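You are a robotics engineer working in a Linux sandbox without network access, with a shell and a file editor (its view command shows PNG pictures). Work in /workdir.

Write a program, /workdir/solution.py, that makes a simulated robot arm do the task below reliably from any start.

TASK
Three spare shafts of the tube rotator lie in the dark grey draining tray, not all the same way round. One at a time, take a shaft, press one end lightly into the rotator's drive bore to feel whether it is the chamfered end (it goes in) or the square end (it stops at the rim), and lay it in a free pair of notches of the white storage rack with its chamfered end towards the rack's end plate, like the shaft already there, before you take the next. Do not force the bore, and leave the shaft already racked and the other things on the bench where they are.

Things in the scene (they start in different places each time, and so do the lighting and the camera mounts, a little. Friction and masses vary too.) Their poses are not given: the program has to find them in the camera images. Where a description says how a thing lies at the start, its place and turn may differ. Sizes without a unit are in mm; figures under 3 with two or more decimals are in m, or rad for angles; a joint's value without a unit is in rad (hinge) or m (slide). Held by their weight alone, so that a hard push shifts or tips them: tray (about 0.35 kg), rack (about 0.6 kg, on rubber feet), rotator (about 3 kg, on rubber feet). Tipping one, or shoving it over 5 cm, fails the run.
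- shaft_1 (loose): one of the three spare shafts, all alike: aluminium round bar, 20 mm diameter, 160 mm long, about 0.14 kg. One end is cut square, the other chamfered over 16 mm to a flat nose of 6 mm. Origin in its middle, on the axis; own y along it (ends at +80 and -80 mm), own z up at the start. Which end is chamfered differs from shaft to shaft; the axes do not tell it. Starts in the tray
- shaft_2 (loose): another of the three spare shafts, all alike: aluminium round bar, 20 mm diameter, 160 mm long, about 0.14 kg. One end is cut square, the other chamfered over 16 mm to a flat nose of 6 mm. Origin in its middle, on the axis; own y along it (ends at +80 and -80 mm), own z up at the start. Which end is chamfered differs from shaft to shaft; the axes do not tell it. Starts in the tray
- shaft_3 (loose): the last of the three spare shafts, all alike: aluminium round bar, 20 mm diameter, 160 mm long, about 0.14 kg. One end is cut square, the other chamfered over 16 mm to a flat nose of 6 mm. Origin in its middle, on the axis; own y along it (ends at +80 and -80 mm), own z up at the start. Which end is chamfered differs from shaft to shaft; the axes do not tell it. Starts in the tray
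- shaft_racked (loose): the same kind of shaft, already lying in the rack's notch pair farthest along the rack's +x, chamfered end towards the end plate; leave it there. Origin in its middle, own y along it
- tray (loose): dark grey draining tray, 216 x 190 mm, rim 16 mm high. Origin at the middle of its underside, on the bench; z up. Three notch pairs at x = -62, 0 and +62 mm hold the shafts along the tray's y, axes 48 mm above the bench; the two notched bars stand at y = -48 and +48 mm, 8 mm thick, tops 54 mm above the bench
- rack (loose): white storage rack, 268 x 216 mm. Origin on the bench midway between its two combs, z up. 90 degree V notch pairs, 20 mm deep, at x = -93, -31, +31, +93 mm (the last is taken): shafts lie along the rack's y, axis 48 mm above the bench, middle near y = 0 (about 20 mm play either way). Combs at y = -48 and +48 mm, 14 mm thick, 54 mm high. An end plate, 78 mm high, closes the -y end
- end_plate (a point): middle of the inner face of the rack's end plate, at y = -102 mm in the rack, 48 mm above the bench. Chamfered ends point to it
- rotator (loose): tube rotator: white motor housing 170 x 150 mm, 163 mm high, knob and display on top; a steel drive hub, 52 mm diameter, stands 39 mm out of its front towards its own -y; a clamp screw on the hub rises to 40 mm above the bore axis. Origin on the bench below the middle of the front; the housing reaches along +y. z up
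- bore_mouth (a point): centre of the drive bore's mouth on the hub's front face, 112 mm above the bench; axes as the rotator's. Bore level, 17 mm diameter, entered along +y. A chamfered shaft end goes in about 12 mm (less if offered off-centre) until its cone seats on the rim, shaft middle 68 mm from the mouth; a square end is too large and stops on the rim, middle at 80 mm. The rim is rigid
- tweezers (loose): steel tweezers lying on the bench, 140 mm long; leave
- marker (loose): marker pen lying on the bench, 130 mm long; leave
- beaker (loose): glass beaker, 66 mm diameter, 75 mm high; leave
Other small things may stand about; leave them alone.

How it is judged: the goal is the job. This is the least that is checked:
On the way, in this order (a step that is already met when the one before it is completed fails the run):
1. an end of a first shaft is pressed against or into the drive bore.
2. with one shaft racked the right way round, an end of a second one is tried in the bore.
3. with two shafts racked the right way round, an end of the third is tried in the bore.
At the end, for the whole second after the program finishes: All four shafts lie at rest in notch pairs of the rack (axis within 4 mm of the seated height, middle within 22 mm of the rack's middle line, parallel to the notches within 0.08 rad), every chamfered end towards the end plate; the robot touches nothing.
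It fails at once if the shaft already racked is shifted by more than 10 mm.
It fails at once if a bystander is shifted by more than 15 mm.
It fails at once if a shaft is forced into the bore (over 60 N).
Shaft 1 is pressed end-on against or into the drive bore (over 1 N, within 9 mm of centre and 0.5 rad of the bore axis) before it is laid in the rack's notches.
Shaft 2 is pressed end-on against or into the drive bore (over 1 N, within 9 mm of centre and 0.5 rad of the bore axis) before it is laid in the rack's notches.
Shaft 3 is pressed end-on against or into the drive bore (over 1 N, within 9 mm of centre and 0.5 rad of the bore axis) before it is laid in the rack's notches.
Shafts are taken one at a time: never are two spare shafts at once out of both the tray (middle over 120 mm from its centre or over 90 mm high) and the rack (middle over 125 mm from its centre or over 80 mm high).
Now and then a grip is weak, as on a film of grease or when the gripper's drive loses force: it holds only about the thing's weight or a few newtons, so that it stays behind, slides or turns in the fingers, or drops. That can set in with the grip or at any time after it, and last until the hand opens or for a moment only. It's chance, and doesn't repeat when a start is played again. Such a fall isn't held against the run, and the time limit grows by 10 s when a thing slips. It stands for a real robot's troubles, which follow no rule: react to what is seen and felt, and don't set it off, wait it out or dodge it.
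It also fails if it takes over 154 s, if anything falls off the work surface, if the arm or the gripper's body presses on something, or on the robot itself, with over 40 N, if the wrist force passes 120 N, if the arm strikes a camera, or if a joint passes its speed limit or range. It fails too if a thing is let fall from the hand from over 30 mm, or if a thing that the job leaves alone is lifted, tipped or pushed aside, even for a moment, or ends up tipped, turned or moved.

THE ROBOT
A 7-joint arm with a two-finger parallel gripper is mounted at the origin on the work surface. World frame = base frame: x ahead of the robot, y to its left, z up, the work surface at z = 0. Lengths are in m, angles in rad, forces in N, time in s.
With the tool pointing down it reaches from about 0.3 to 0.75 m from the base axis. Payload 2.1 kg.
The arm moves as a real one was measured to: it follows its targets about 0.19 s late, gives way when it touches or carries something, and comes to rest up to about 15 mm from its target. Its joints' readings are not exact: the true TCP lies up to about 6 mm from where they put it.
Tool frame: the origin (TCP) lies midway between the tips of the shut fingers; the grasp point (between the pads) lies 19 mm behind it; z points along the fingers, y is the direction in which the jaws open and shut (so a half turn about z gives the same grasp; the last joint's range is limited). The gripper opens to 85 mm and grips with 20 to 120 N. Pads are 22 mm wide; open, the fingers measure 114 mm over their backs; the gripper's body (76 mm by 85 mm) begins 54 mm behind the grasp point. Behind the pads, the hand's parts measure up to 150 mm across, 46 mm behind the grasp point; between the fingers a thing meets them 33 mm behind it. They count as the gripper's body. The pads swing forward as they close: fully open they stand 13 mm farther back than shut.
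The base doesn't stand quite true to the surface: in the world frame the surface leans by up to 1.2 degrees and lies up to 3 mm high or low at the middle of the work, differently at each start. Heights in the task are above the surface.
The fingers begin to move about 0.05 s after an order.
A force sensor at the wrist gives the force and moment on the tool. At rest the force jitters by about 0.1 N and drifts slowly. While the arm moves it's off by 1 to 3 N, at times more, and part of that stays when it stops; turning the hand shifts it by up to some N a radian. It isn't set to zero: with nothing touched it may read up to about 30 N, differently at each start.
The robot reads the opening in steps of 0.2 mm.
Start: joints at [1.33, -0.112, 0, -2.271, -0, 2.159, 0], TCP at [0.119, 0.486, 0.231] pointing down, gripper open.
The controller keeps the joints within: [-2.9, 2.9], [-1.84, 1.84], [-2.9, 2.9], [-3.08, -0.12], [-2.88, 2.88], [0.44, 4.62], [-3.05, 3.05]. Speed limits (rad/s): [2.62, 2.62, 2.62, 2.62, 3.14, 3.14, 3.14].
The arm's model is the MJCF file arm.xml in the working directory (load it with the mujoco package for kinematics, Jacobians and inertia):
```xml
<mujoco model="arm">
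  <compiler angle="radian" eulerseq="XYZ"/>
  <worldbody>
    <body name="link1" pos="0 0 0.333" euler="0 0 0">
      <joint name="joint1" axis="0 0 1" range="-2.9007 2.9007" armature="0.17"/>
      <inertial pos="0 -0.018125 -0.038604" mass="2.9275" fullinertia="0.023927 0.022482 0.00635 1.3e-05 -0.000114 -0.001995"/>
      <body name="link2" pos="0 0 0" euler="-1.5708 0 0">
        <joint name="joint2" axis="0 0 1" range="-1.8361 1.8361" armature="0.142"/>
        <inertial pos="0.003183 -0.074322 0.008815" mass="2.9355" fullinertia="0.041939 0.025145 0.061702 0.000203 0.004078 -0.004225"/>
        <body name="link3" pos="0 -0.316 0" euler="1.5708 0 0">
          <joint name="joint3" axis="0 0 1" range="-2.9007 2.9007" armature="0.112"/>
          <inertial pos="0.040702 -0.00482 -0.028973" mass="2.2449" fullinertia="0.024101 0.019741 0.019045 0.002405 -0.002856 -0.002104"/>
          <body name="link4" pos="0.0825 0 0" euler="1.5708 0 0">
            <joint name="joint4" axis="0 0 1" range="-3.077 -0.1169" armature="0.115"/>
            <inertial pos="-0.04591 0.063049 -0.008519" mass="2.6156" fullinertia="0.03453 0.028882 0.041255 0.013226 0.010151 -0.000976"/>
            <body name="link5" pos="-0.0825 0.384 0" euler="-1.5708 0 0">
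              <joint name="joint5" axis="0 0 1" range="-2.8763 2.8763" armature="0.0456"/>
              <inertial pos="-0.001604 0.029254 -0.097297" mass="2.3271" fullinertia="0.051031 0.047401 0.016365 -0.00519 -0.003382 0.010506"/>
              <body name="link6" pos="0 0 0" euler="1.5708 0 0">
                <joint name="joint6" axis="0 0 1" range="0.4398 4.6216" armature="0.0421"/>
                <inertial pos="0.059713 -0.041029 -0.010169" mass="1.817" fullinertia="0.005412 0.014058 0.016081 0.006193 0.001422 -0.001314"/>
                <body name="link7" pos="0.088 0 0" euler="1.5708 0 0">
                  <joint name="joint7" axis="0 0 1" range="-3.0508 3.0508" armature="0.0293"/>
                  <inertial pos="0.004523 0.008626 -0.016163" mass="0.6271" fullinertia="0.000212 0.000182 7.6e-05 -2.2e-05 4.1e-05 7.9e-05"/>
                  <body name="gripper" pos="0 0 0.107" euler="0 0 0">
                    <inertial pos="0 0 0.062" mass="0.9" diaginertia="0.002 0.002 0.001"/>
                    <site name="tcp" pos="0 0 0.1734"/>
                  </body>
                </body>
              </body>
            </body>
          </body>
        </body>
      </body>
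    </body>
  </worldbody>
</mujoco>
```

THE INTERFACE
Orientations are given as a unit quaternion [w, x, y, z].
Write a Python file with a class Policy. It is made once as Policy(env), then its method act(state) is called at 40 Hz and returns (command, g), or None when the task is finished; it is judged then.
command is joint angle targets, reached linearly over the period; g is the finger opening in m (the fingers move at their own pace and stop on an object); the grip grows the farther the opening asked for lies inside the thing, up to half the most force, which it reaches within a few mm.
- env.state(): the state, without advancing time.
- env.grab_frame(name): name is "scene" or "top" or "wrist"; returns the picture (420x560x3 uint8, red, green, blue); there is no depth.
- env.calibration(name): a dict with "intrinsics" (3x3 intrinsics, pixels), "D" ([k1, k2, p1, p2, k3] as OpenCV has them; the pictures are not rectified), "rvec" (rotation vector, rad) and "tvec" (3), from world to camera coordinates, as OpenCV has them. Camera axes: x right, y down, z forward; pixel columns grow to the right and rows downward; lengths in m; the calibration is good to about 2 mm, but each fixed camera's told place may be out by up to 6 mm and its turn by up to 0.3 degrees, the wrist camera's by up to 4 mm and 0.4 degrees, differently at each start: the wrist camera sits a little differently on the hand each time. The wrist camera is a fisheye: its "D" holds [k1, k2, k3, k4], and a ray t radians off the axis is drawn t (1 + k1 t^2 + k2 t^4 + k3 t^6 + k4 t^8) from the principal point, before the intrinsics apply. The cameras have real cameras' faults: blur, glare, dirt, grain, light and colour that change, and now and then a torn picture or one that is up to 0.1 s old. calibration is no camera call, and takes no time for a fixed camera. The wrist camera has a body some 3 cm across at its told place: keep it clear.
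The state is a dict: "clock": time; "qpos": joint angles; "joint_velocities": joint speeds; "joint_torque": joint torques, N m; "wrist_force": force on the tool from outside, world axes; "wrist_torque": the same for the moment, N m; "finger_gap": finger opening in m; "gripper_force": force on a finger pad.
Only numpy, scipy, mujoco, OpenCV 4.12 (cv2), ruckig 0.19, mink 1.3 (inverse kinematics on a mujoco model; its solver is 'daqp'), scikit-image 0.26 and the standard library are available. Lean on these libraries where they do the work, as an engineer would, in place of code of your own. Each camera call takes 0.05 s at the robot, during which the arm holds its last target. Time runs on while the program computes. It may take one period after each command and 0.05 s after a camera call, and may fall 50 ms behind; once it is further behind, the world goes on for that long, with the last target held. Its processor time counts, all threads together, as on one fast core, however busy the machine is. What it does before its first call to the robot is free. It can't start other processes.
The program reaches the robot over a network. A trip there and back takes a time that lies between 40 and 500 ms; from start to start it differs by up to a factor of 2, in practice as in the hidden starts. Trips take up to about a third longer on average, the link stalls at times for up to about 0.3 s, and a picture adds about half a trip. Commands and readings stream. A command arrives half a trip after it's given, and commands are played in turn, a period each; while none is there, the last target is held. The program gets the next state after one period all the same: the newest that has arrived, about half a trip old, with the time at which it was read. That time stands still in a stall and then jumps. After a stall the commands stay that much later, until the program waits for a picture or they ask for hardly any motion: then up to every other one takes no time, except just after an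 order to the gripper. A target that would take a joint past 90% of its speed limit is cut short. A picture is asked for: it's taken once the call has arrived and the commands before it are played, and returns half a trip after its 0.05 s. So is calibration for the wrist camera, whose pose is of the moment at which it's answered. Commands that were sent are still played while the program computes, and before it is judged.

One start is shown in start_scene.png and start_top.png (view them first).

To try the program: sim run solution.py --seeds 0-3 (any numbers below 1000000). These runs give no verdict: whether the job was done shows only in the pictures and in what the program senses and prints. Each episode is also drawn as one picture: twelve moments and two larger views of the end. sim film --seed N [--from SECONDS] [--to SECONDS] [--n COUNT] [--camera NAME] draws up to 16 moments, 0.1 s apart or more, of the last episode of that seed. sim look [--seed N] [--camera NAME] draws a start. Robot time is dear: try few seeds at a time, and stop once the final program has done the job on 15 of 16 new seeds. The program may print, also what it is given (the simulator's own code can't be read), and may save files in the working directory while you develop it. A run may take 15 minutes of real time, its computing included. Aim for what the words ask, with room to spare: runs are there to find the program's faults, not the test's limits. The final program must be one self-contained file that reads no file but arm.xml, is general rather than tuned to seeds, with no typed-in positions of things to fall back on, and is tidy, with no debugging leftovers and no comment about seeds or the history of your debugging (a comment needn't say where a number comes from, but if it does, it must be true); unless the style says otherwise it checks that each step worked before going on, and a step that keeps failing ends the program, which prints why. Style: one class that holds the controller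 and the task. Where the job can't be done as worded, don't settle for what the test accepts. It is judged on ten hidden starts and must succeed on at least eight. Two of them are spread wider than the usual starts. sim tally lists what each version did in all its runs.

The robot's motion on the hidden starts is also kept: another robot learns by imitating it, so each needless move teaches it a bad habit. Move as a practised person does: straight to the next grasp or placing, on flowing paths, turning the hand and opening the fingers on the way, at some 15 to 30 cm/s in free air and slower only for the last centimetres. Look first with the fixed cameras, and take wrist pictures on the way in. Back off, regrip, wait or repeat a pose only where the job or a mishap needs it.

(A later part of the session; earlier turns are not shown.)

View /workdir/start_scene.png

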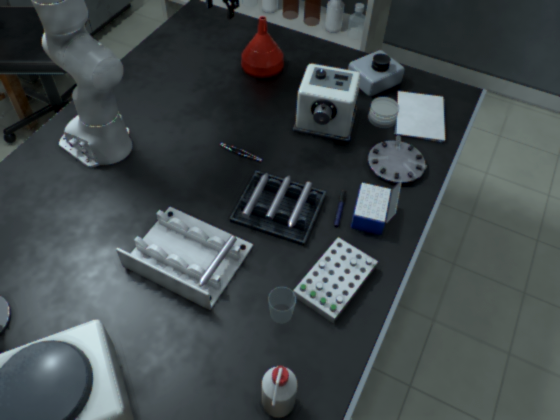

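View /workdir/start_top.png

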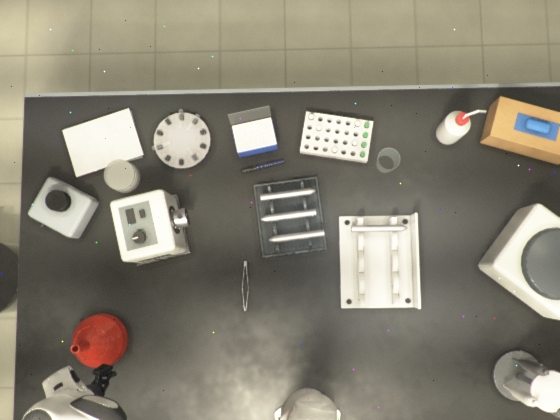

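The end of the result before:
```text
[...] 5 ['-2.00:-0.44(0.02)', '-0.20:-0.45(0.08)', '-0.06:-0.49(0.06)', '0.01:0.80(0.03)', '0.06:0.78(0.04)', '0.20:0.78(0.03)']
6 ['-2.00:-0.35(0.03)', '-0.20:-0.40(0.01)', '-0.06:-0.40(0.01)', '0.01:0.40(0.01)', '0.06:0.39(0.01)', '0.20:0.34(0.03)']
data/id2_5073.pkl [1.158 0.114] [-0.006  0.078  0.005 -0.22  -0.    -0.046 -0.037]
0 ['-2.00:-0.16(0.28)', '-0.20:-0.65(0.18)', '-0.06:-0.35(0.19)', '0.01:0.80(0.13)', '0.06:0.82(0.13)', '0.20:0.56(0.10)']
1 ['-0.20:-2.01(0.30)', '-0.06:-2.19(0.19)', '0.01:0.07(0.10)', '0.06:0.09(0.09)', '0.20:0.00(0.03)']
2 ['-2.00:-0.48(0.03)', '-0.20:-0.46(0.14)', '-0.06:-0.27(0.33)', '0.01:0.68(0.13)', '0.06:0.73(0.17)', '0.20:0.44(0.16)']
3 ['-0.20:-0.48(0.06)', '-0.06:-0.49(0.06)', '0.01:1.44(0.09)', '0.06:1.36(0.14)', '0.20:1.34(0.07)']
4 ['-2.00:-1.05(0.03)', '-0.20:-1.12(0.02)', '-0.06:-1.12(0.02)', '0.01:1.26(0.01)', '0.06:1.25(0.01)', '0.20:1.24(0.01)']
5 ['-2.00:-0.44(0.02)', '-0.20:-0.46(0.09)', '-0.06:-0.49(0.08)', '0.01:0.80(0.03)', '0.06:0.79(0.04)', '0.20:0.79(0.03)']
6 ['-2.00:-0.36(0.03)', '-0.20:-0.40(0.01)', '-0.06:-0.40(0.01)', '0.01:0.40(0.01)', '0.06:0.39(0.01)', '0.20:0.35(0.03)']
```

```bash
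cd /workdir; cat > dev/o.py <<'E'
import numpy as np,pickle,cv2
D=pickle.load(open('data/g0_1104.pkl','rb'));log,pics=pickle.load(open('data/id.pkl','rb'))
def proj(k,P):
    P=P.reshape(-1,1,3)
    if len(k['D'])==4: return cv2.fisheye.projectPoints(P,k['rvec'],k['tvec'],k['intrinsics'],k['D'])[0]
    return cv2.projectPoints(P,k['rvec'],k['tvec'],k['intrinsics'],k['D'])[0]
def ortho(im,k,o,a,b,h=.15):
    u=np.arange(-h,h,.0005);P=np.array(o)+u[None,:,None]*np.array(a)-u[:,None,None]*np.array(b)
    m=proj(k,P).reshape(len(u),len(u),2).astype('f4');r=cv2.remap(im,m,None,cv2.INTER_CUBIC)[...,::-1].copy()
    r=(255*(r/255.)**.75).astype('u1')
    for i in range(0,600,100):
        for j in range(0,600,100): cv2.drawMarker(r,(i,j),(0,0,255),0,7)
    return r
X,Y,Z=np.eye(3)
r=[ortho(D['top'][0],D['top_cal'],[.43,.3,.163],X,Y),ortho(D['scene'][0],D['scene_cal'],[.43,.3,.163],X,Y),ortho(pics[4][0],pics[4][2],[.43,.3,.163],X,Y),
ortho(D['scene'][0],D['scene_cal'],[.43,.229,.1],X,Z),ortho(pics[2][0],pics[2][2],[.43,.229,.1],X,Z),ortho(pics[3][0],pics[3][2],[.43,.229,.1],X,Z),
ortho(pics[5][0],pics[5][2],[.451,-.31,.012],X,Y),ortho(pics[6][0],pics[6][2],[.451,-.31,.012],X,Y),ortho(pics[0][0],pics[0][2],[.574,-.072,.016],X,Y)]
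cv2.imwrite('pics/a.png',np.vstack([np.hstack(r[i:i+3]) for i in (0,3,6)]))
cv2.imwrite('pics/b.png',np.vstack([cv2.resize((255*(pics[i][0][0:170,150:450,::-1]/255)**.7).astype('u1'),None,fx=4,fy=4,interpolation=cv2.INTER_CUBIC) for i in (2,3,4)]))
E
python dev/o.py
```

View /workdir/pics/a.png

View /workdir/pics/b.png

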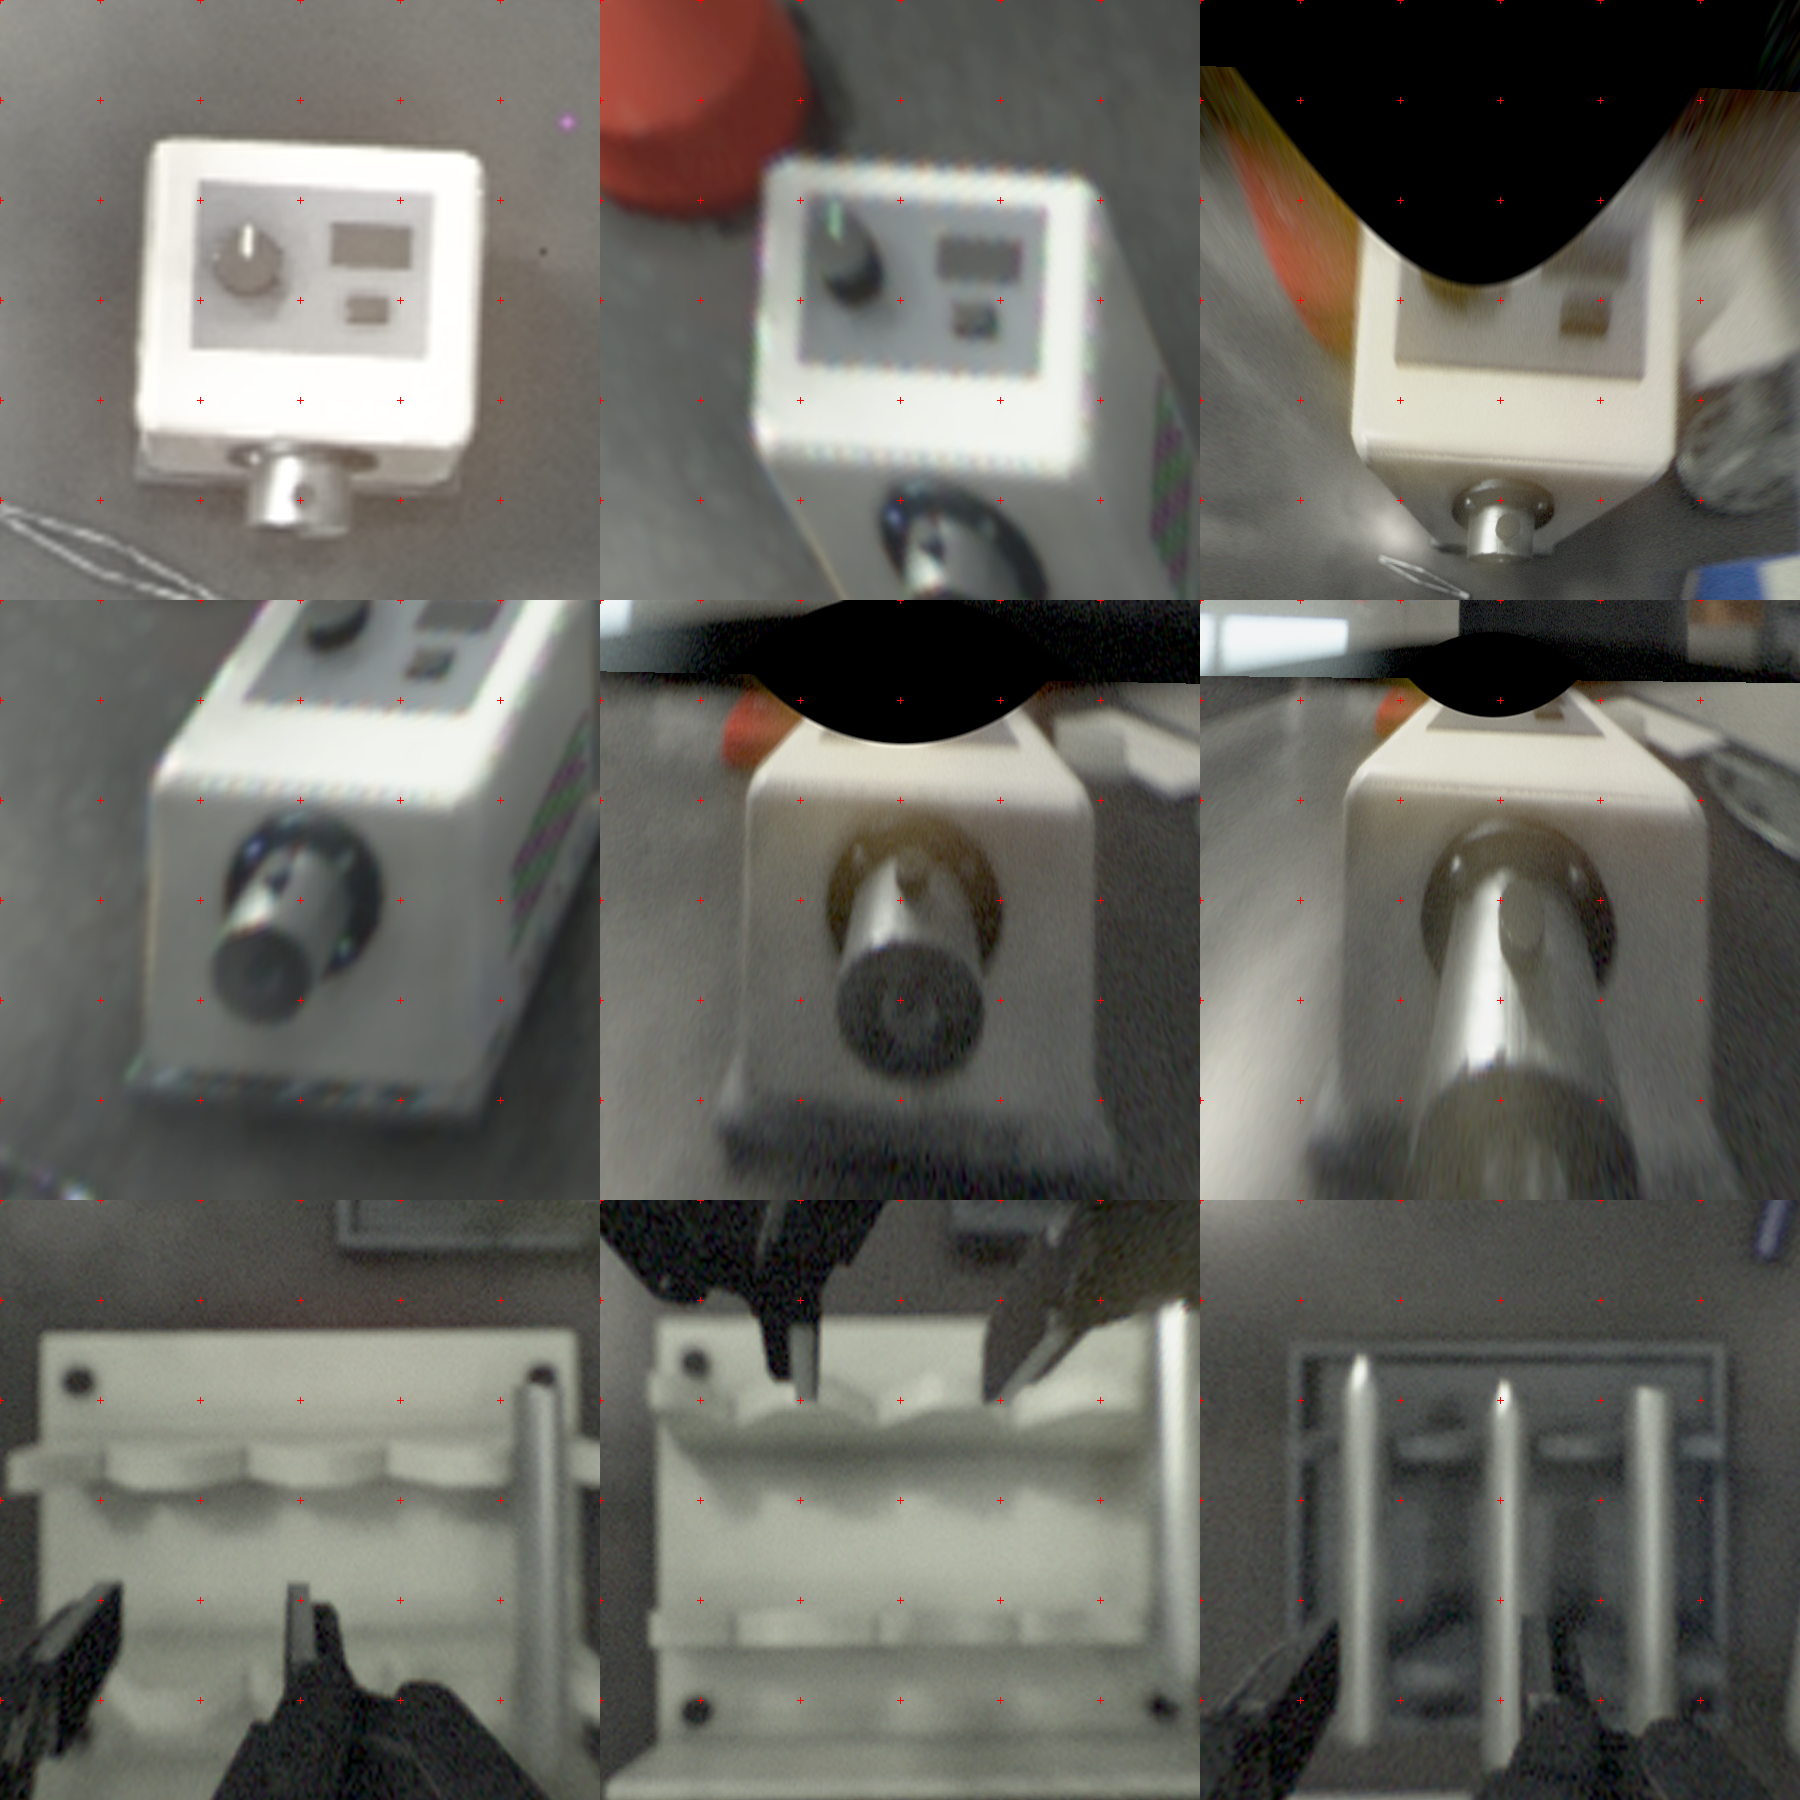

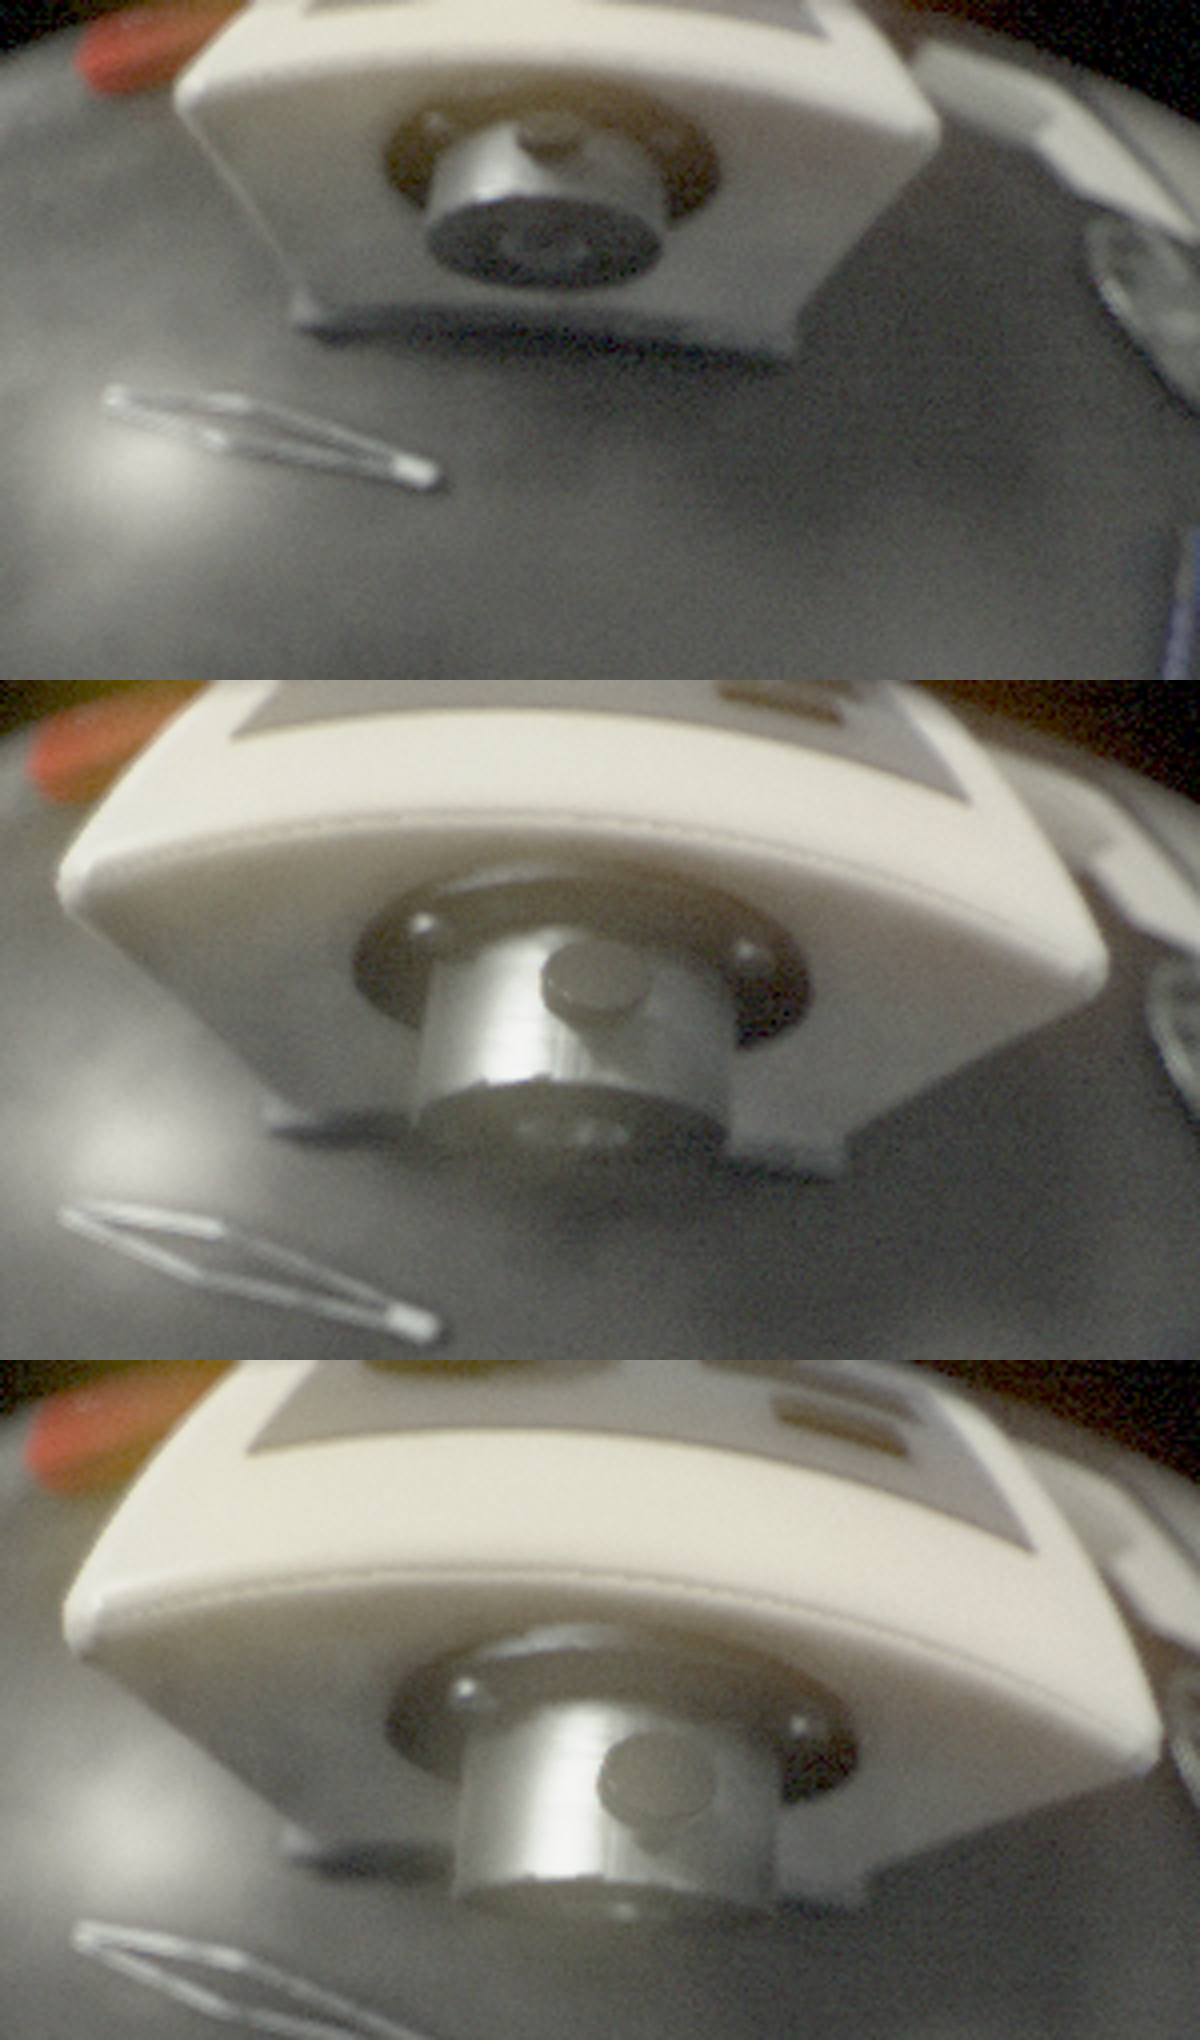

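```bash
cd /workdir; cat > dev/part1.py <<'E'
"""Try each spare shaft in the rotator's bore, then rack it with its chamfer to the end plate.

Seeing: things are found by fitting edge models, roughly in the fixed cameras and then closely in
wrist pictures taken on the way in.  Moving: overlapping minimum-jerk strokes, with the joint
targets led so as to cancel the arm's lag and friction.

All poses are in a level frame (z up from the bench).  The hand frame has its origin at the grasp
point, x towards the wrist camera (along a held shaft), y across the jaws and z up the fingers.
"""
from types import SimpleNamespace

import cv2
import mink
import mujoco
import numpy as np
from scipy import fft, ndimage
from scipy.optimize import least_squares
from scipy.spatial.transform import Rotation

cv2.setNumThreads(1)
X, Y, Z = np.eye(3)

# The job's dimensions, m.
HALF_LENGTH, RADIUS, NOSE_RADIUS, CHAMFER = 0.080, 0.010, 0.003, 0.016
SEAT_HEIGHT = 0.048
TRAY_NOTCHES = (-0.062, 0.0, 0.062)
RACK_NOTCHES = (0.031, -0.031, -0.093)
RACK_TAKEN = 0.093
MOUTH = np.array([0.0, -0.039, 0.112])
SEATED_DEPTH = 0.012


# ---------------------------------------------------------------------------------------------
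# Edge models.  A row is one sample of an outline: point, tangent, outward direction, radius of the
# rounded surface whose silhouette it is, and contrast (+1 brighter inside, -1 darker, 0 either).

def line(a, b, out, contrast, radius=0.0, step=0.008):
    a, b = np.asarray(a, float), np.asarray(b, float)
    length = np.linalg.norm(b - a)
    count = max(2, round(length / step))
    points = a + np.outer((np.arange(count) + 0.5) / count, b - a)
    return np.c_[points, np.tile(np.r_[(b - a) / length, out, radius, contrast], (count, 1))]


def arc(centre, u, v, radius, contrast, count, degrees=(0, 360)):
    angle = np.radians(np.interp(np.arange(count) + 0.5, (0, count), degrees))[:, None]
    out, tangent = np.cos(angle) * u + np.sin(angle) * v, np.cos(angle) * v - np.sin(angle) * u
    return np.c_[centre + radius * out, tangent, out, np.zeros(count), np.full(count, contrast)]


def rod(a, b, radius, contrast, step=0.008):
    """Both flanks of a level bar."""
    side = np.cross(np.subtract(b, a), Z)
    return np.vstack([line(a, b, s * side, contrast, radius, step) for s in (1, -1)])


def rectangle(x0, x1, y0, y1, z, contrast, radius=0.0):
    return np.vstack([line((x0, y0, z), (x1, y0, z), -Y, contrast, radius),
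                      line((x0, y1, z), (x1, y1, z), Y, contrast, radius),
                      line((x0, y0, z), (x0, y1, z), -X, contrast, radius),
                      line((x1, y0, z), (x1, y1, z), X, contrast, radius)])


def shaft_end(chamfered, contrast):
    """The last 30 mm of a shaft that lies along x with its middle at the origin."""
    start, shoulder, tip = (HALF_LENGTH - 0.030) * X, (HALF_LENGTH - CHAMFER) * X, HALF_LENGTH * X
    parts = [rod(start, shoulder, RADIUS, contrast, 0.003)]
    radius = NOSE_RADIUS if chamfered else RADIUS
    for s in (1, -1):
        parts.append(line(shoulder + s * RADIUS * Y, tip + s * radius * Y, s * Y, contrast, step=0.002))
    parts.append(line(tip - 0.8 * radius * Y, tip + 0.8 * radius * Y, X, contrast, step=radius / 4))
    return np.vstack(parts)


def rack_models():
    x, y, base, plate = 0.134, 0.108, 0.012, 0.078
    dots = [arc((i * 0.115, j * 0.085, base), X, Y, 0.007, -1, 8) for i in (1, -1) for j in (1, -1)]
    plan = np.vstack([rectangle(-x, x, -y, y, base, 1), *dots])
    solid = np.vstack([line((-x, y, base), (x, y, base), Y, 1),
                       line((-x, -y, plate), (x, -y, plate), -Y, 1), *dots,
                       *[line((s * x, -y, base), (s * x, y, base), s * X, 1) for s in (1, -1)],
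                       *[line((s * x, -y, base), (s * x, -y, plate), s * X, 1) for s in (1, -1)]])
    return plan, solid


def tray_models():
    plan = np.vstack([rod((x, -0.064, SEAT_HEIGHT), (x, 0.064, SEAT_HEIGHT), 0.009, 1) for x in TRAY_NOTCHES])
    corners = [(-0.106, -0.093, 0.015), (0.106, -0.093, 0.015), (0.106, 0.093, 0.015), (-0.106, 0.093, 0.015)]
    rim = np.vstack([rod(a, b, 0.003, 1, 0.012) for a, b in zip(corners, corners[1:] + corners[:1])])
    return plan, rim


def rotator_models():
    top, r = 0.163, 0.010
    x, front, back = 0.085 - r, r, 0.150 - r
    panel = rectangle(-0.059, 0.059, 0.042, 0.126, top, -1)
    display = rectangle(0.010, 0.050, 0.086, 0.108, top, -1)
    plan = np.vstack([rectangle(-x, x, front, back, top - r, 1, r), panel, display])
    flange = arc((0, -0.002, MOUTH[2]), X, Z, 0.040, -1, 36, (-30, 210))
    rim = arc(MOUTH, X, Z, 0.026, -1, 16, (10, 170))
    sides = [line((s * x, front, top - r), (s * x, back, top - r), s * X, 1, r, 0.005) for s in (1, -1)]
    corners = [line((s * x, front, 0.040), (s * x, front, top - r), s * X, 0, r) for s in (1, -1)]
    return plan, np.vstack([plan, flange, rim]), np.vstack([panel, flange, rim, *sides, *corners])


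RACK_PLAN, RACK = rack_models()
TRAY_PLAN, TRAY_RIM = tray_models()
ROTATOR_PLAN, ROTATOR, ROTATOR_FRONT = rotator_models()
SHAFT = rod(-0.064 * X, 0.064 * X, 0.009, 1, 0.005)


def turn(pose):
    """Rotation of a pose [x, y, z, yaw, pitch, roll]."""
    return Rotation.from_euler("ZYX", pose[3:]).as_matrix()


def point(pose, local):
    return pose[:3] + turn(pose) @ local


def compose(outer, inner):
    angles = Rotation.from_matrix(turn(outer) @ turn(inner)).as_euler("ZYX")
    return np.r_[point(outer, inner[:3]), angles]


def relative(outer, pose):
    back = turn(outer).T
    return np.r_[back @ (pose[:3] - outer[:3]), Rotation.from_matrix(back @ turn(pose)).as_euler("ZYX")]


def placed(model, pose):
    moved = np.c_[(model[:, :9].reshape(-1, 3) @ turn(pose).T).reshape(-1, 9), model[:, 9:]]
    moved[:, :3] += pose[:3]
    return moved


def wrap(angle, period=2 * np.pi):
    return (angle + period / 2) % period - period / 2


def unit(v):
    return v / np.maximum(np.linalg.norm(v, axis=-1, keepdims=True), 1e-12)


# ---------------------------------------------------------------------------------------------
# Pictures, and fitting models to them.

def make_view(picture, lens, rotation, eye):
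    """A picture's gradients with its camera; `rotation` takes camera axes to the level frame."""
    grey = np.sqrt(cv2.cvtColor(picture, cv2.COLOR_RGB2GRAY).astype(np.float32) + 4)
    smooth = cv2.GaussianBlur(grey, (0, 0), 0.9)
    slope = np.dstack([cv2.Sobel(smooth, cv2.CV_32F, *d, scale=1 / 8) for d in ((1, 0), (0, 1))])
    size = cv2.magnitude(slope[..., 0], slope[..., 1])
    weak = 3 * np.median(size[100:320:3, 140:420:3]) + 0.02
    return SimpleNamespace(K=lens["intrinsics"], D=lens["D"], rotation=rotation, eye=eye, grey=smooth,
                           slope=slope, weak=weak, edges=slope / np.hypot(size, weak)[..., None],
                           clear=np.ones(grey.shape, np.uint8))


def project(view, points):
    p = (points - view.eye) @ view.rotation
    off_axis = np.maximum(np.hypot(p[..., 0], p[..., 1]), 1e-9)
    if len(view.D) == 4:
        t = np.minimum(np.arctan2(off_axis, p[..., 2]), 1.6)
        r = t * np.polyval(np.r_[view.D[::-1], 1], t * t)
    else:
        t = off_axis / p[..., 2]
        r = t * np.polyval(np.r_[view.D[[4, 1, 0]], 1], t * t)
    return p[..., :2] * (r / off_axis)[..., None] * np.diag(view.K)[:2] + view.K[:2, 2]


def sample(image, pixels, method=cv2.INTER_LINEAR):
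    return cv2.remap(image, np.atleast_3d(pixels).astype(np.float32), None, method)


def outline(view, model):
    """Where a placed model's edges lie in space as the view sees them, and their outward sides."""
    tangent, radius = model[:, 3:6], model[:, 9:10]
    ray = model[:, :3] - view.eye
    ray -= tangent * np.sum(ray * tangent, axis=1, keepdims=True)
    side = unit(np.cross(tangent, ray))
    side *= np.sign(np.sum(side * model[:, 6:9], axis=1, keepdims=True))
    lean = np.minimum(radius / np.linalg.norm(ray, axis=1, keepdims=True), 0.9)
    return model[:, :3] + radius * (side * np.sqrt(1 - lean ** 2) - unit(ray) * lean), side


def draw(view, model):
    """Pixels and outward normals of a placed model, and which of them are in plain sight."""
    points, side = outline(view, model)
    pixels = project(view, points)
    normals = unit(project(view, points + 1e-4 * side) - pixels)
    return pixels, normals, sample(view.clear, pixels[None], cv2.INTER_NEAREST)[0] > 0


def agreement(field, normals, contrast):
    fall = -np.sum(field * normals, axis=-1)
    return np.where(contrast == 0, np.abs(fall), fall * contrast)


def scan(view, model, shifts):
    """How well a placed model fits the picture's edges at each of many shifts in space, -1 to 1."""
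    _, normals, seen = draw(view, model)
    if not seen.any():
        return np.zeros(len(shifts))
    pixels = project(view, outline(view, model[seen])[0] + shifts[:, None])
    return agreement(sample(view.edges, pixels), normals[seen], model[seen, 10]).mean(axis=1)


def grid(reach, step):
    axes = [np.arange(-round(r / step), round(r / step) + 1) * step for r in reach]
    return np.stack(np.meshgrid(*axes), axis=-1).reshape(-1, 3)


def nearest_edges(view, model, reach):
    """For each model sample: the best edge within `reach` pixels along its normal, and a weight."""
    pixels, normals, seen = draw(view, model)
    steps = np.arange(-reach, reach + 0.1, 0.5)
    field = sample(view.slope, pixels + steps[:, None, None] * normals)
    strength = agreement(field, normals, model[:, 10])
    before, here, after = strength[:-2], strength[1:-1], strength[2:]
    peaks = np.where((here > before) & (here >= after), np.maximum(here, 0), 0)
    best = np.argmax(peaks * np.exp(-(steps[1:-1, None] / reach) ** 2), axis=0), np.arange(len(model))
    bend = np.minimum(before[best] - 2 * here[best] + after[best], -1e-6)
    offset = steps[1:-1][best[0]] + 0.25 * np.clip((before[best] - after[best]) / bend, -1, 1)
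    weight = seen * peaks[best] ** 2 / (peaks[best] ** 2 + view.weak ** 2)
    return pixels + offset[:, None] * normals, normals, weight, seen


def fit(view, model, pose, spread, search=(0, 0, 0), step=0.003):
    """Fit a model's pose to a picture; returns the pose and the share of the edges that agree.

    `spread` says how far each pose element may be out (0: known), `search` how far to look
    along the model's own axes first.
    """
    free, spread = np.flatnonzero(spread), np.asarray(spread)
    shifts = grid(search, step) @ turn(pose).T
    offset = np.r_[shifts[np.argmax(scan(view, placed(model, pose), shifts))], 0, 0, 0]
    change = offset[free] / spread[free]

    def pose_at(change):
        moved = pose.copy()
        moved[free] += change * spread[free]
        return moved

    def pixels_at(change):
        return project(view, outline(view, placed(model, pose_at(change)))[0])

    for reach in (4.0, 3.0, 2.0, 2.0):
        found, normals, weight, seen = nearest_edges(view, placed(model, pose_at(change)), reach)
        pixels = pixels_at(change)
        miss = np.sum((found - pixels) * normals, axis=1)
        jacobian = np.array([np.sum((pixels_at(change + 0.01 * d) - pixels) * normals, axis=1) / 0.01
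                             for d in np.eye(len(free))]).T
        update = np.zeros(len(free))
        for _ in range(6):
            trust = weight / (1 + ((miss - jacobian @ update) / (0.3 * reach)) ** 2) ** 2
            update = np.linalg.solve(jacobian.T * trust @ jacobian + np.eye(len(free)),
                                     jacobian.T @ (trust * miss) - change)
        change = change + update
    agrees = weight * (np.abs(miss - jacobian @ update) < 1.2)
    return pose_at(change), agrees.sum() / max(seen.sum(), 0.3 * len(model))


# ---------------------------------------------------------------------------------------------
# Searching the whole bench: plan outlines are correlated with pictures redrawn as seen from above.

CELL, CELLS, CORNER = 0.005, (160, 288), np.array([0.10, -0.72])


def plan_spectra(plan, span):
    """Spectra of a plan outline's edge normals, turned in steps through `span`."""
    yaws, spectra = np.arange(0, span - 1e-6, np.radians(6)), []
    for yaw in yaws:
        model = placed(plan, np.array([0, 0, 0, yaw, 0, 0]))
        out = unit(model[:, 6:8])
        cells = np.round((model[:, :2] + out * model[:, 9:10]) / CELL).astype(int)
        image = np.zeros((2, *CELLS), np.float32)
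        for axis in (0, 1):
            np.add.at(image[axis], tuple(cells.T), -out[:, axis] * model[:, 10] / len(model))
        spectra.append(np.conj(fft.rfft2(image)))
    return yaws, np.array(spectra)


def plan_scores(view, spectra, height):
    """How well a plan outline at a height fits the view, for each turn and bench cell."""
    cells = np.moveaxis(np.indices(CELLS), 0, -1)
    pixels = project(view, np.dstack([CORNER + CELL * cells, np.full(CELLS, height)]))
    slope = np.array(np.gradient(cv2.GaussianBlur(sample(view.grey, pixels), (0, 0), 0.8)))
    seen = cv2.erode(sample(view.clear, pixels, cv2.INTER_NEAREST), np.ones((5, 5), np.uint8))
    field = fft.rfft2(seen * slope / np.hypot(np.hypot(*slope), np.float32(2 * view.weak)))
    return fft.irfft2(spectra[:, 0] * field[0] + spectra[:, 1] * field[1], CELLS)


def widen(scores):
    return np.array([cv2.dilate(layer, np.ones((3, 3), np.uint8)) for layer in scores])


def best_places(scores, yaws, count):
    """Poses at the highest separate peaks of plan scores."""
    best, places = ndimage.uniform_filter(scores.max(axis=0), 3), []
    for _ in range(count):
        i, j = np.unravel_index(np.argmax(best), CELLS)
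        places.append(np.r_[CORNER + CELL * np.array([i, j]), 0, yaws[np.argmax(scores[:, i, j])], 0, 0])
        best[max(i - 5, 0):i + 6, max(j - 5, 0):j + 6] = -np.inf
    return places


def locate(views, templates, height, model, turns):
    """Pose of a thing that stands on the bench and the quality of its fit, from the fixed views."""
    yaws, spectra = templates
    scores = sum(widen(plan_scores(view, spectra, height)) for view in views)
    shifts = grid((0.015, 0.015, 0), 0.003)
    guesses = [place + [0, 0, 0, extra, 0, 0] for place in best_places(scores, yaws, 3) for extra in turns]
    guess = max(guesses, key=lambda g: sum(scan(view, placed(model, g), shifts).max() for view in views))
    poses, qualities = zip(*[fit(view, model, guess, (0.02, 0.02, 0, 0.08, 0, 0), (0.015, 0.015, 0))
                             for view in views])
    return np.average(poses, axis=0, weights=np.power(qualities, 2) + 1e-6), max(qualities)
E
cat > dev/tv.py <<'E'
import sys,glob,pickle,time;sys.path.insert(0,'dev')
from part1 import *
import part1
np.set_printoptions(precision=3,suppress=True,linewidth=200)
def mk(im,k):
    R=cv2.Rodrigues(k['rvec'])[0];v=make_view(im,k,R.T,-R.T@k['tvec']);v.im=im;return v
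def over(v,models,s=2):
    im=cv2.resize(v.im[...,::-1],None,fx=s,fy=s,interpolation=cv2.INTER_CUBIC)
    for m in models:
        p,n,seen=draw(v,m)
        for a in p[seen]: cv2.circle(im,tuple(np.round(((a+.5)*s-.5)*8).astype(int).tolist()),6,(0,0,255),-1,cv2.LINE_AA,3)
    return im
def mont(ims,n): 
    ims=list(ims)
    while len(ims)%n: ims.append(ims[0]*0)
    return np.vstack([np.hstack(ims[i:i+n]) for i in range(0,len(ims),n)])
if __name__=='__main__':
  T=[(plan_spectra(RACK_PLAN,np.pi),.012,RACK,(0,np.pi)),(plan_spectra(TRAY_PLAN,np.pi),.048,np.vstack([TRAY_PLAN,TRAY_RIM]),(0,)),(plan_spectra(ROTATOR_PLAN,2*np.pi),.163,ROTATOR,(0,np.pi/2,np.pi,-np.pi/2))]
  ims=[];ims2=[]
  for f in sorted(glob.glob('data/g*'),key=lambda f:int(f[6:].split('_')[0])):
    D=pickle.load(open(f,'rb'));t=time.process_time();vs=[mk(D[c][0],D[c+'_cal']) for c in('top','scene')]
    r=[locate(vs,*a) for a in T];t=time.process_time()-t
    print('%.2f'%t,*['%s %.2f'%(np.r_[p[:2],wrap(p[3],np.pi if i==1 else 2*np.pi)],q) for i,(p,q) in enumerate(r)])
    ims.append(over(vs[0],[placed(a[2],p) for a,(p,q) in zip(T,r)],1)[120:370,80:480])
    for v in vs:
        r2=[locate([v],*a) for a in T];print('     ',*['%s %.2f'%(np.r_[(p2-p)[:2],wrap(p2[3]-p[3])],q) for (p,_),(p2,q) in zip(r,r2)])
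  cv2.imwrite('pics/a.png',mont(ims,4))
E
OMP_NUM_THREADS=1 python dev/tv.py
```

View /workdir/pics/a.png

```text
0.28 [ 0.459 -0.318  0.018] 0.98 [ 0.576 -0.072  0.007] 0.73 [ 0.434  0.228 -0.045] 0.84
      [-0.003  0.004  0.001] 0.98 [-0.003  0.004  0.001] 0.73 [-0.001  0.003  0.003] 0.84
      [ 0.006 -0.007 -0.003] 0.74 [ 0.005 -0.006 -0.002] 0.55 [ 0.002 -0.005 -0.005] 0.65
0.28 [ 0.492 -0.25  -0.146] 0.95 [0.525 0.116 0.548] 0.66 [ 0.493  0.355 -0.347] 0.81
      [ 0.003 -0.    -0.   ] 0.95 [ 0.005 -0.003  0.001] 0.65 [ 0.006 -0.007 -0.001] 0.81
      [-0.005  0.     0.   ] 0.73 [-0.007  0.005 -0.001] 0.55 [-0.011  0.013 -0.002] 0.61
0.25 [ 0.426 -0.336 -0.127] 0.98 [ 0.58  -0.064 -0.475] 0.66 [0.581 0.315 0.146] 0.84
      [ 0.001 -0.    -0.002] 0.98 [ 0.004 -0.002 -0.004] 0.66 [ 0.005 -0.005  0.001] 0.84
      [-0.002  0.     0.003] 0.85 [-0.005  0.003  0.004] 0.58 [-0.008  0.008  0.   ] 0.67
0.26 [ 0.419 -0.329 -0.085] 0.99 [ 0.558 -0.037  0.419] 0.70 [ 0.495  0.361 -0.111] 0.80
      [-0.002  0.    -0.004] 0.99 [-0.    -0.002 -0.003] 0.60 [ 0.    -0.     0.002] 0.80
      [ 0.003 -0.001  0.007] 0.73 [0.    0.001 0.002] 0.70 [-0.     0.    -0.003] 0.71
0.24 [ 0.454 -0.288 -0.132] 0.98 [0.493 0.046 0.135] 0.63 [ 0.532  0.322 -0.418] 0.88
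      [-0.002  0.004 -0.003] 0.98 [0.    0.001 0.003] 0.63 [ 0.002 -0.001 -0.003] 0.87
      [ 0.003 -0.006  0.005] 0.75 [-0.    -0.002 -0.005] 0.46 [-0.005  0.002  0.006] 0.57
0.25 [ 0.479 -0.337 -0.083] 0.96 [ 0.518  0.044 -0.392] 0.76 [0.49  0.355 0.139] 0.92
      [-0.001 -0.001 -0.   ] 0.96 [ 0.002 -0.003 -0.001] 0.76 [ 0.004 -0.004  0.002] 0.92
      [0.001 0.002 0.   ] 0.70 [-0.003  0.004  0.001] 0.58 [-0.005  0.006 -0.003] 0.76
0.24 [ 0.498 -0.255  0.018] 0.92 [0.495 0.057 0.077] 0.62 [0.588 0.246 0.332] 0.81
      [-0.002 -0.002  0.001] 0.92 [ 0.    -0.005  0.003] 0.55 [ 0.    -0.005 -0.001] 0.75
      [ 0.003  0.003 -0.001] 0.73 [-0.     0.004 -0.002] 0.62 [-0.     0.005  0.001] 0.81
0.25 [ 0.437 -0.345  0.179] 0.99 [0.563 0.022 0.019] 0.81 [0.52  0.39  0.412] 0.89
      [ 0.    -0.    -0.001] 0.99 [ 0.003 -0.005 -0.   ] 0.64 [ 0.002 -0.006  0.001] 0.89
      [-0.     0.     0.002] 0.79 [-0.002  0.003  0.   ] 0.81 [-0.003  0.008 -0.001] 0.78
0.26 [ 0.554 -0.294  0.218] 0.92 [0.49  0.026 0.291] 0.69 [ 0.446  0.364 -0.5  ] 0.67
      [ 0.003 -0.002 -0.001] 0.92 [ 0.004 -0.001  0.   ] 0.69 [ 0.007 -0.003  0.001] 0.62
      [-0.005  0.003  0.001] 0.76 [-0.01   0.003 -0.001] 0.46 [-0.006  0.003 -0.001] 0.67
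0.25 [ 0.457 -0.347 -0.003] 0.98 [ 0.56   0.002 -0.073] 0.78 [ 0.424  0.221 -0.293] 0.86
      [-0.005  0.001  0.001] 0.98 [-0.004  0.002  0.001] 0.77 [-0.004  0.004 -0.001] 0.86
      [ 0.007 -0.002 -0.001] 0.81 [ 0.006 -0.003 -0.001] 0.67 [ 0.005 -0.005  0.002] 0.78
0.25 [ 0.459 -0.354  0.186] 0.99 [ 0.517  0.039 -0.366] 0.76 [ 0.529  0.292 -0.417] 0.95
      [-0.003 -0.001 -0.001] 0.99 [-0.006 -0.015  0.004] 0.71 [-0.    -0.004 -0.002] 0.95
      [0.005 0.001 0.001] 0.75 [ 0.002  0.006 -0.005] 0.43 [0.    0.008 0.004] 0.71
0.25 [ 0.504 -0.349 -0.095] 0.83 [ 0.585 -0.097 -0.075] 0.61 [ 0.477  0.198 -0.357] 0.88
      [0.34  0.961 0.406] 0.31 [-0.001  0.002 -0.001] 0.55 [-0.001  0.004  0.003] 0.88
      [ 0.001 -0.001  0.001] 0.83 [ 0.001 -0.001  0.001] 0.61 [ 0.002 -0.005 -0.004] 0.78
0.25 [ 0.406 -0.332 -0.149] 0.97 [ 0.508 -0.035 -0.191] 0.52 [ 0.504  0.259 -0.09 ] 0.75
      [0.001 0.002 0.   ] 0.97 [0.003 0.002 0.   ] 0.47 [0.004 0.001 0.011] 0.62
      [-0.002 -0.002 -0.   ] 0.84 [-0.002 -0.001 -0.   ] 0.52 [-0.003 -0.    -0.008] 0.75
0.27 [ 0.404 -0.253 -0.105] 0.98 [ 0.61  -0.002 -0.203] 0.82 [0.513 0.295 0.263] 0.86
      [-0.003  0.004 -0.005] 0.98 [-0.001  0.003 -0.001] 0.82 [-0.004  0.008 -0.003] 0.86
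      [ 0.005 -0.007  0.008] 0.74 [ 0.003 -0.006  0.003] 0.55 [ 0.004 -0.009  0.003] 0.84
0.25 [ 0.548 -0.262  0.141] 0.97 [0.546 0.029 0.079] 0.59 [ 0.507  0.281 -0.299] 0.85
      [-0.    -0.001 -0.002] 0.97 [-0.    -0.001 -0.001] 0.59 [ 0.    -0.001 -0.003] 0.85
      [0.    0.001 0.003] 0.73 [0.001 0.002 0.003] 0.43 [-0.001  0.001  0.004] 0.74
0.25 [ 0.485 -0.344 -0.073] 0.90 [ 0.534 -0.029  0.051] 0.55 [0.447 0.339 0.196] 0.82
      [-0.004 -0.006  0.001] 0.90 [-0.003 -0.006 -0.   ] 0.54 [-0.003 -0.004  0.006] 0.82
      [ 0.004  0.007 -0.001] 0.82 [0.005 0.007 0.   ] 0.47 [ 0.004  0.004 -0.006] 0.79
0.25 [ 0.464 -0.312 -0.012] 0.95 [0.515 0.045 0.127] 0.54 [0.443 0.323 0.334] 0.91
      [-0.003  0.004  0.   ] 0.95 [-0.002  0.001 -0.004] 0.53 [-0.001 -0.001 -0.004] 0.91
      [ 0.004 -0.005 -0.   ] 0.79 [ 0.002 -0.001  0.005] 0.52 [0.002 0.002 0.003] 0.80
0.24 [ 0.497 -0.329  0.098] 0.98 [ 0.502  0.018 -0.2  ] 0.78 [ 0.525  0.305 -0.296] 0.89
      [-0.005  0.005 -0.003] 0.98 [-0.002  0.001 -0.004] 0.78 [-0.001 -0.001 -0.   ] 0.89
      [ 0.008 -0.007  0.004] 0.78 [ 0.006 -0.003  0.009] 0.49 [0.003 0.002 0.004] 0.59
```

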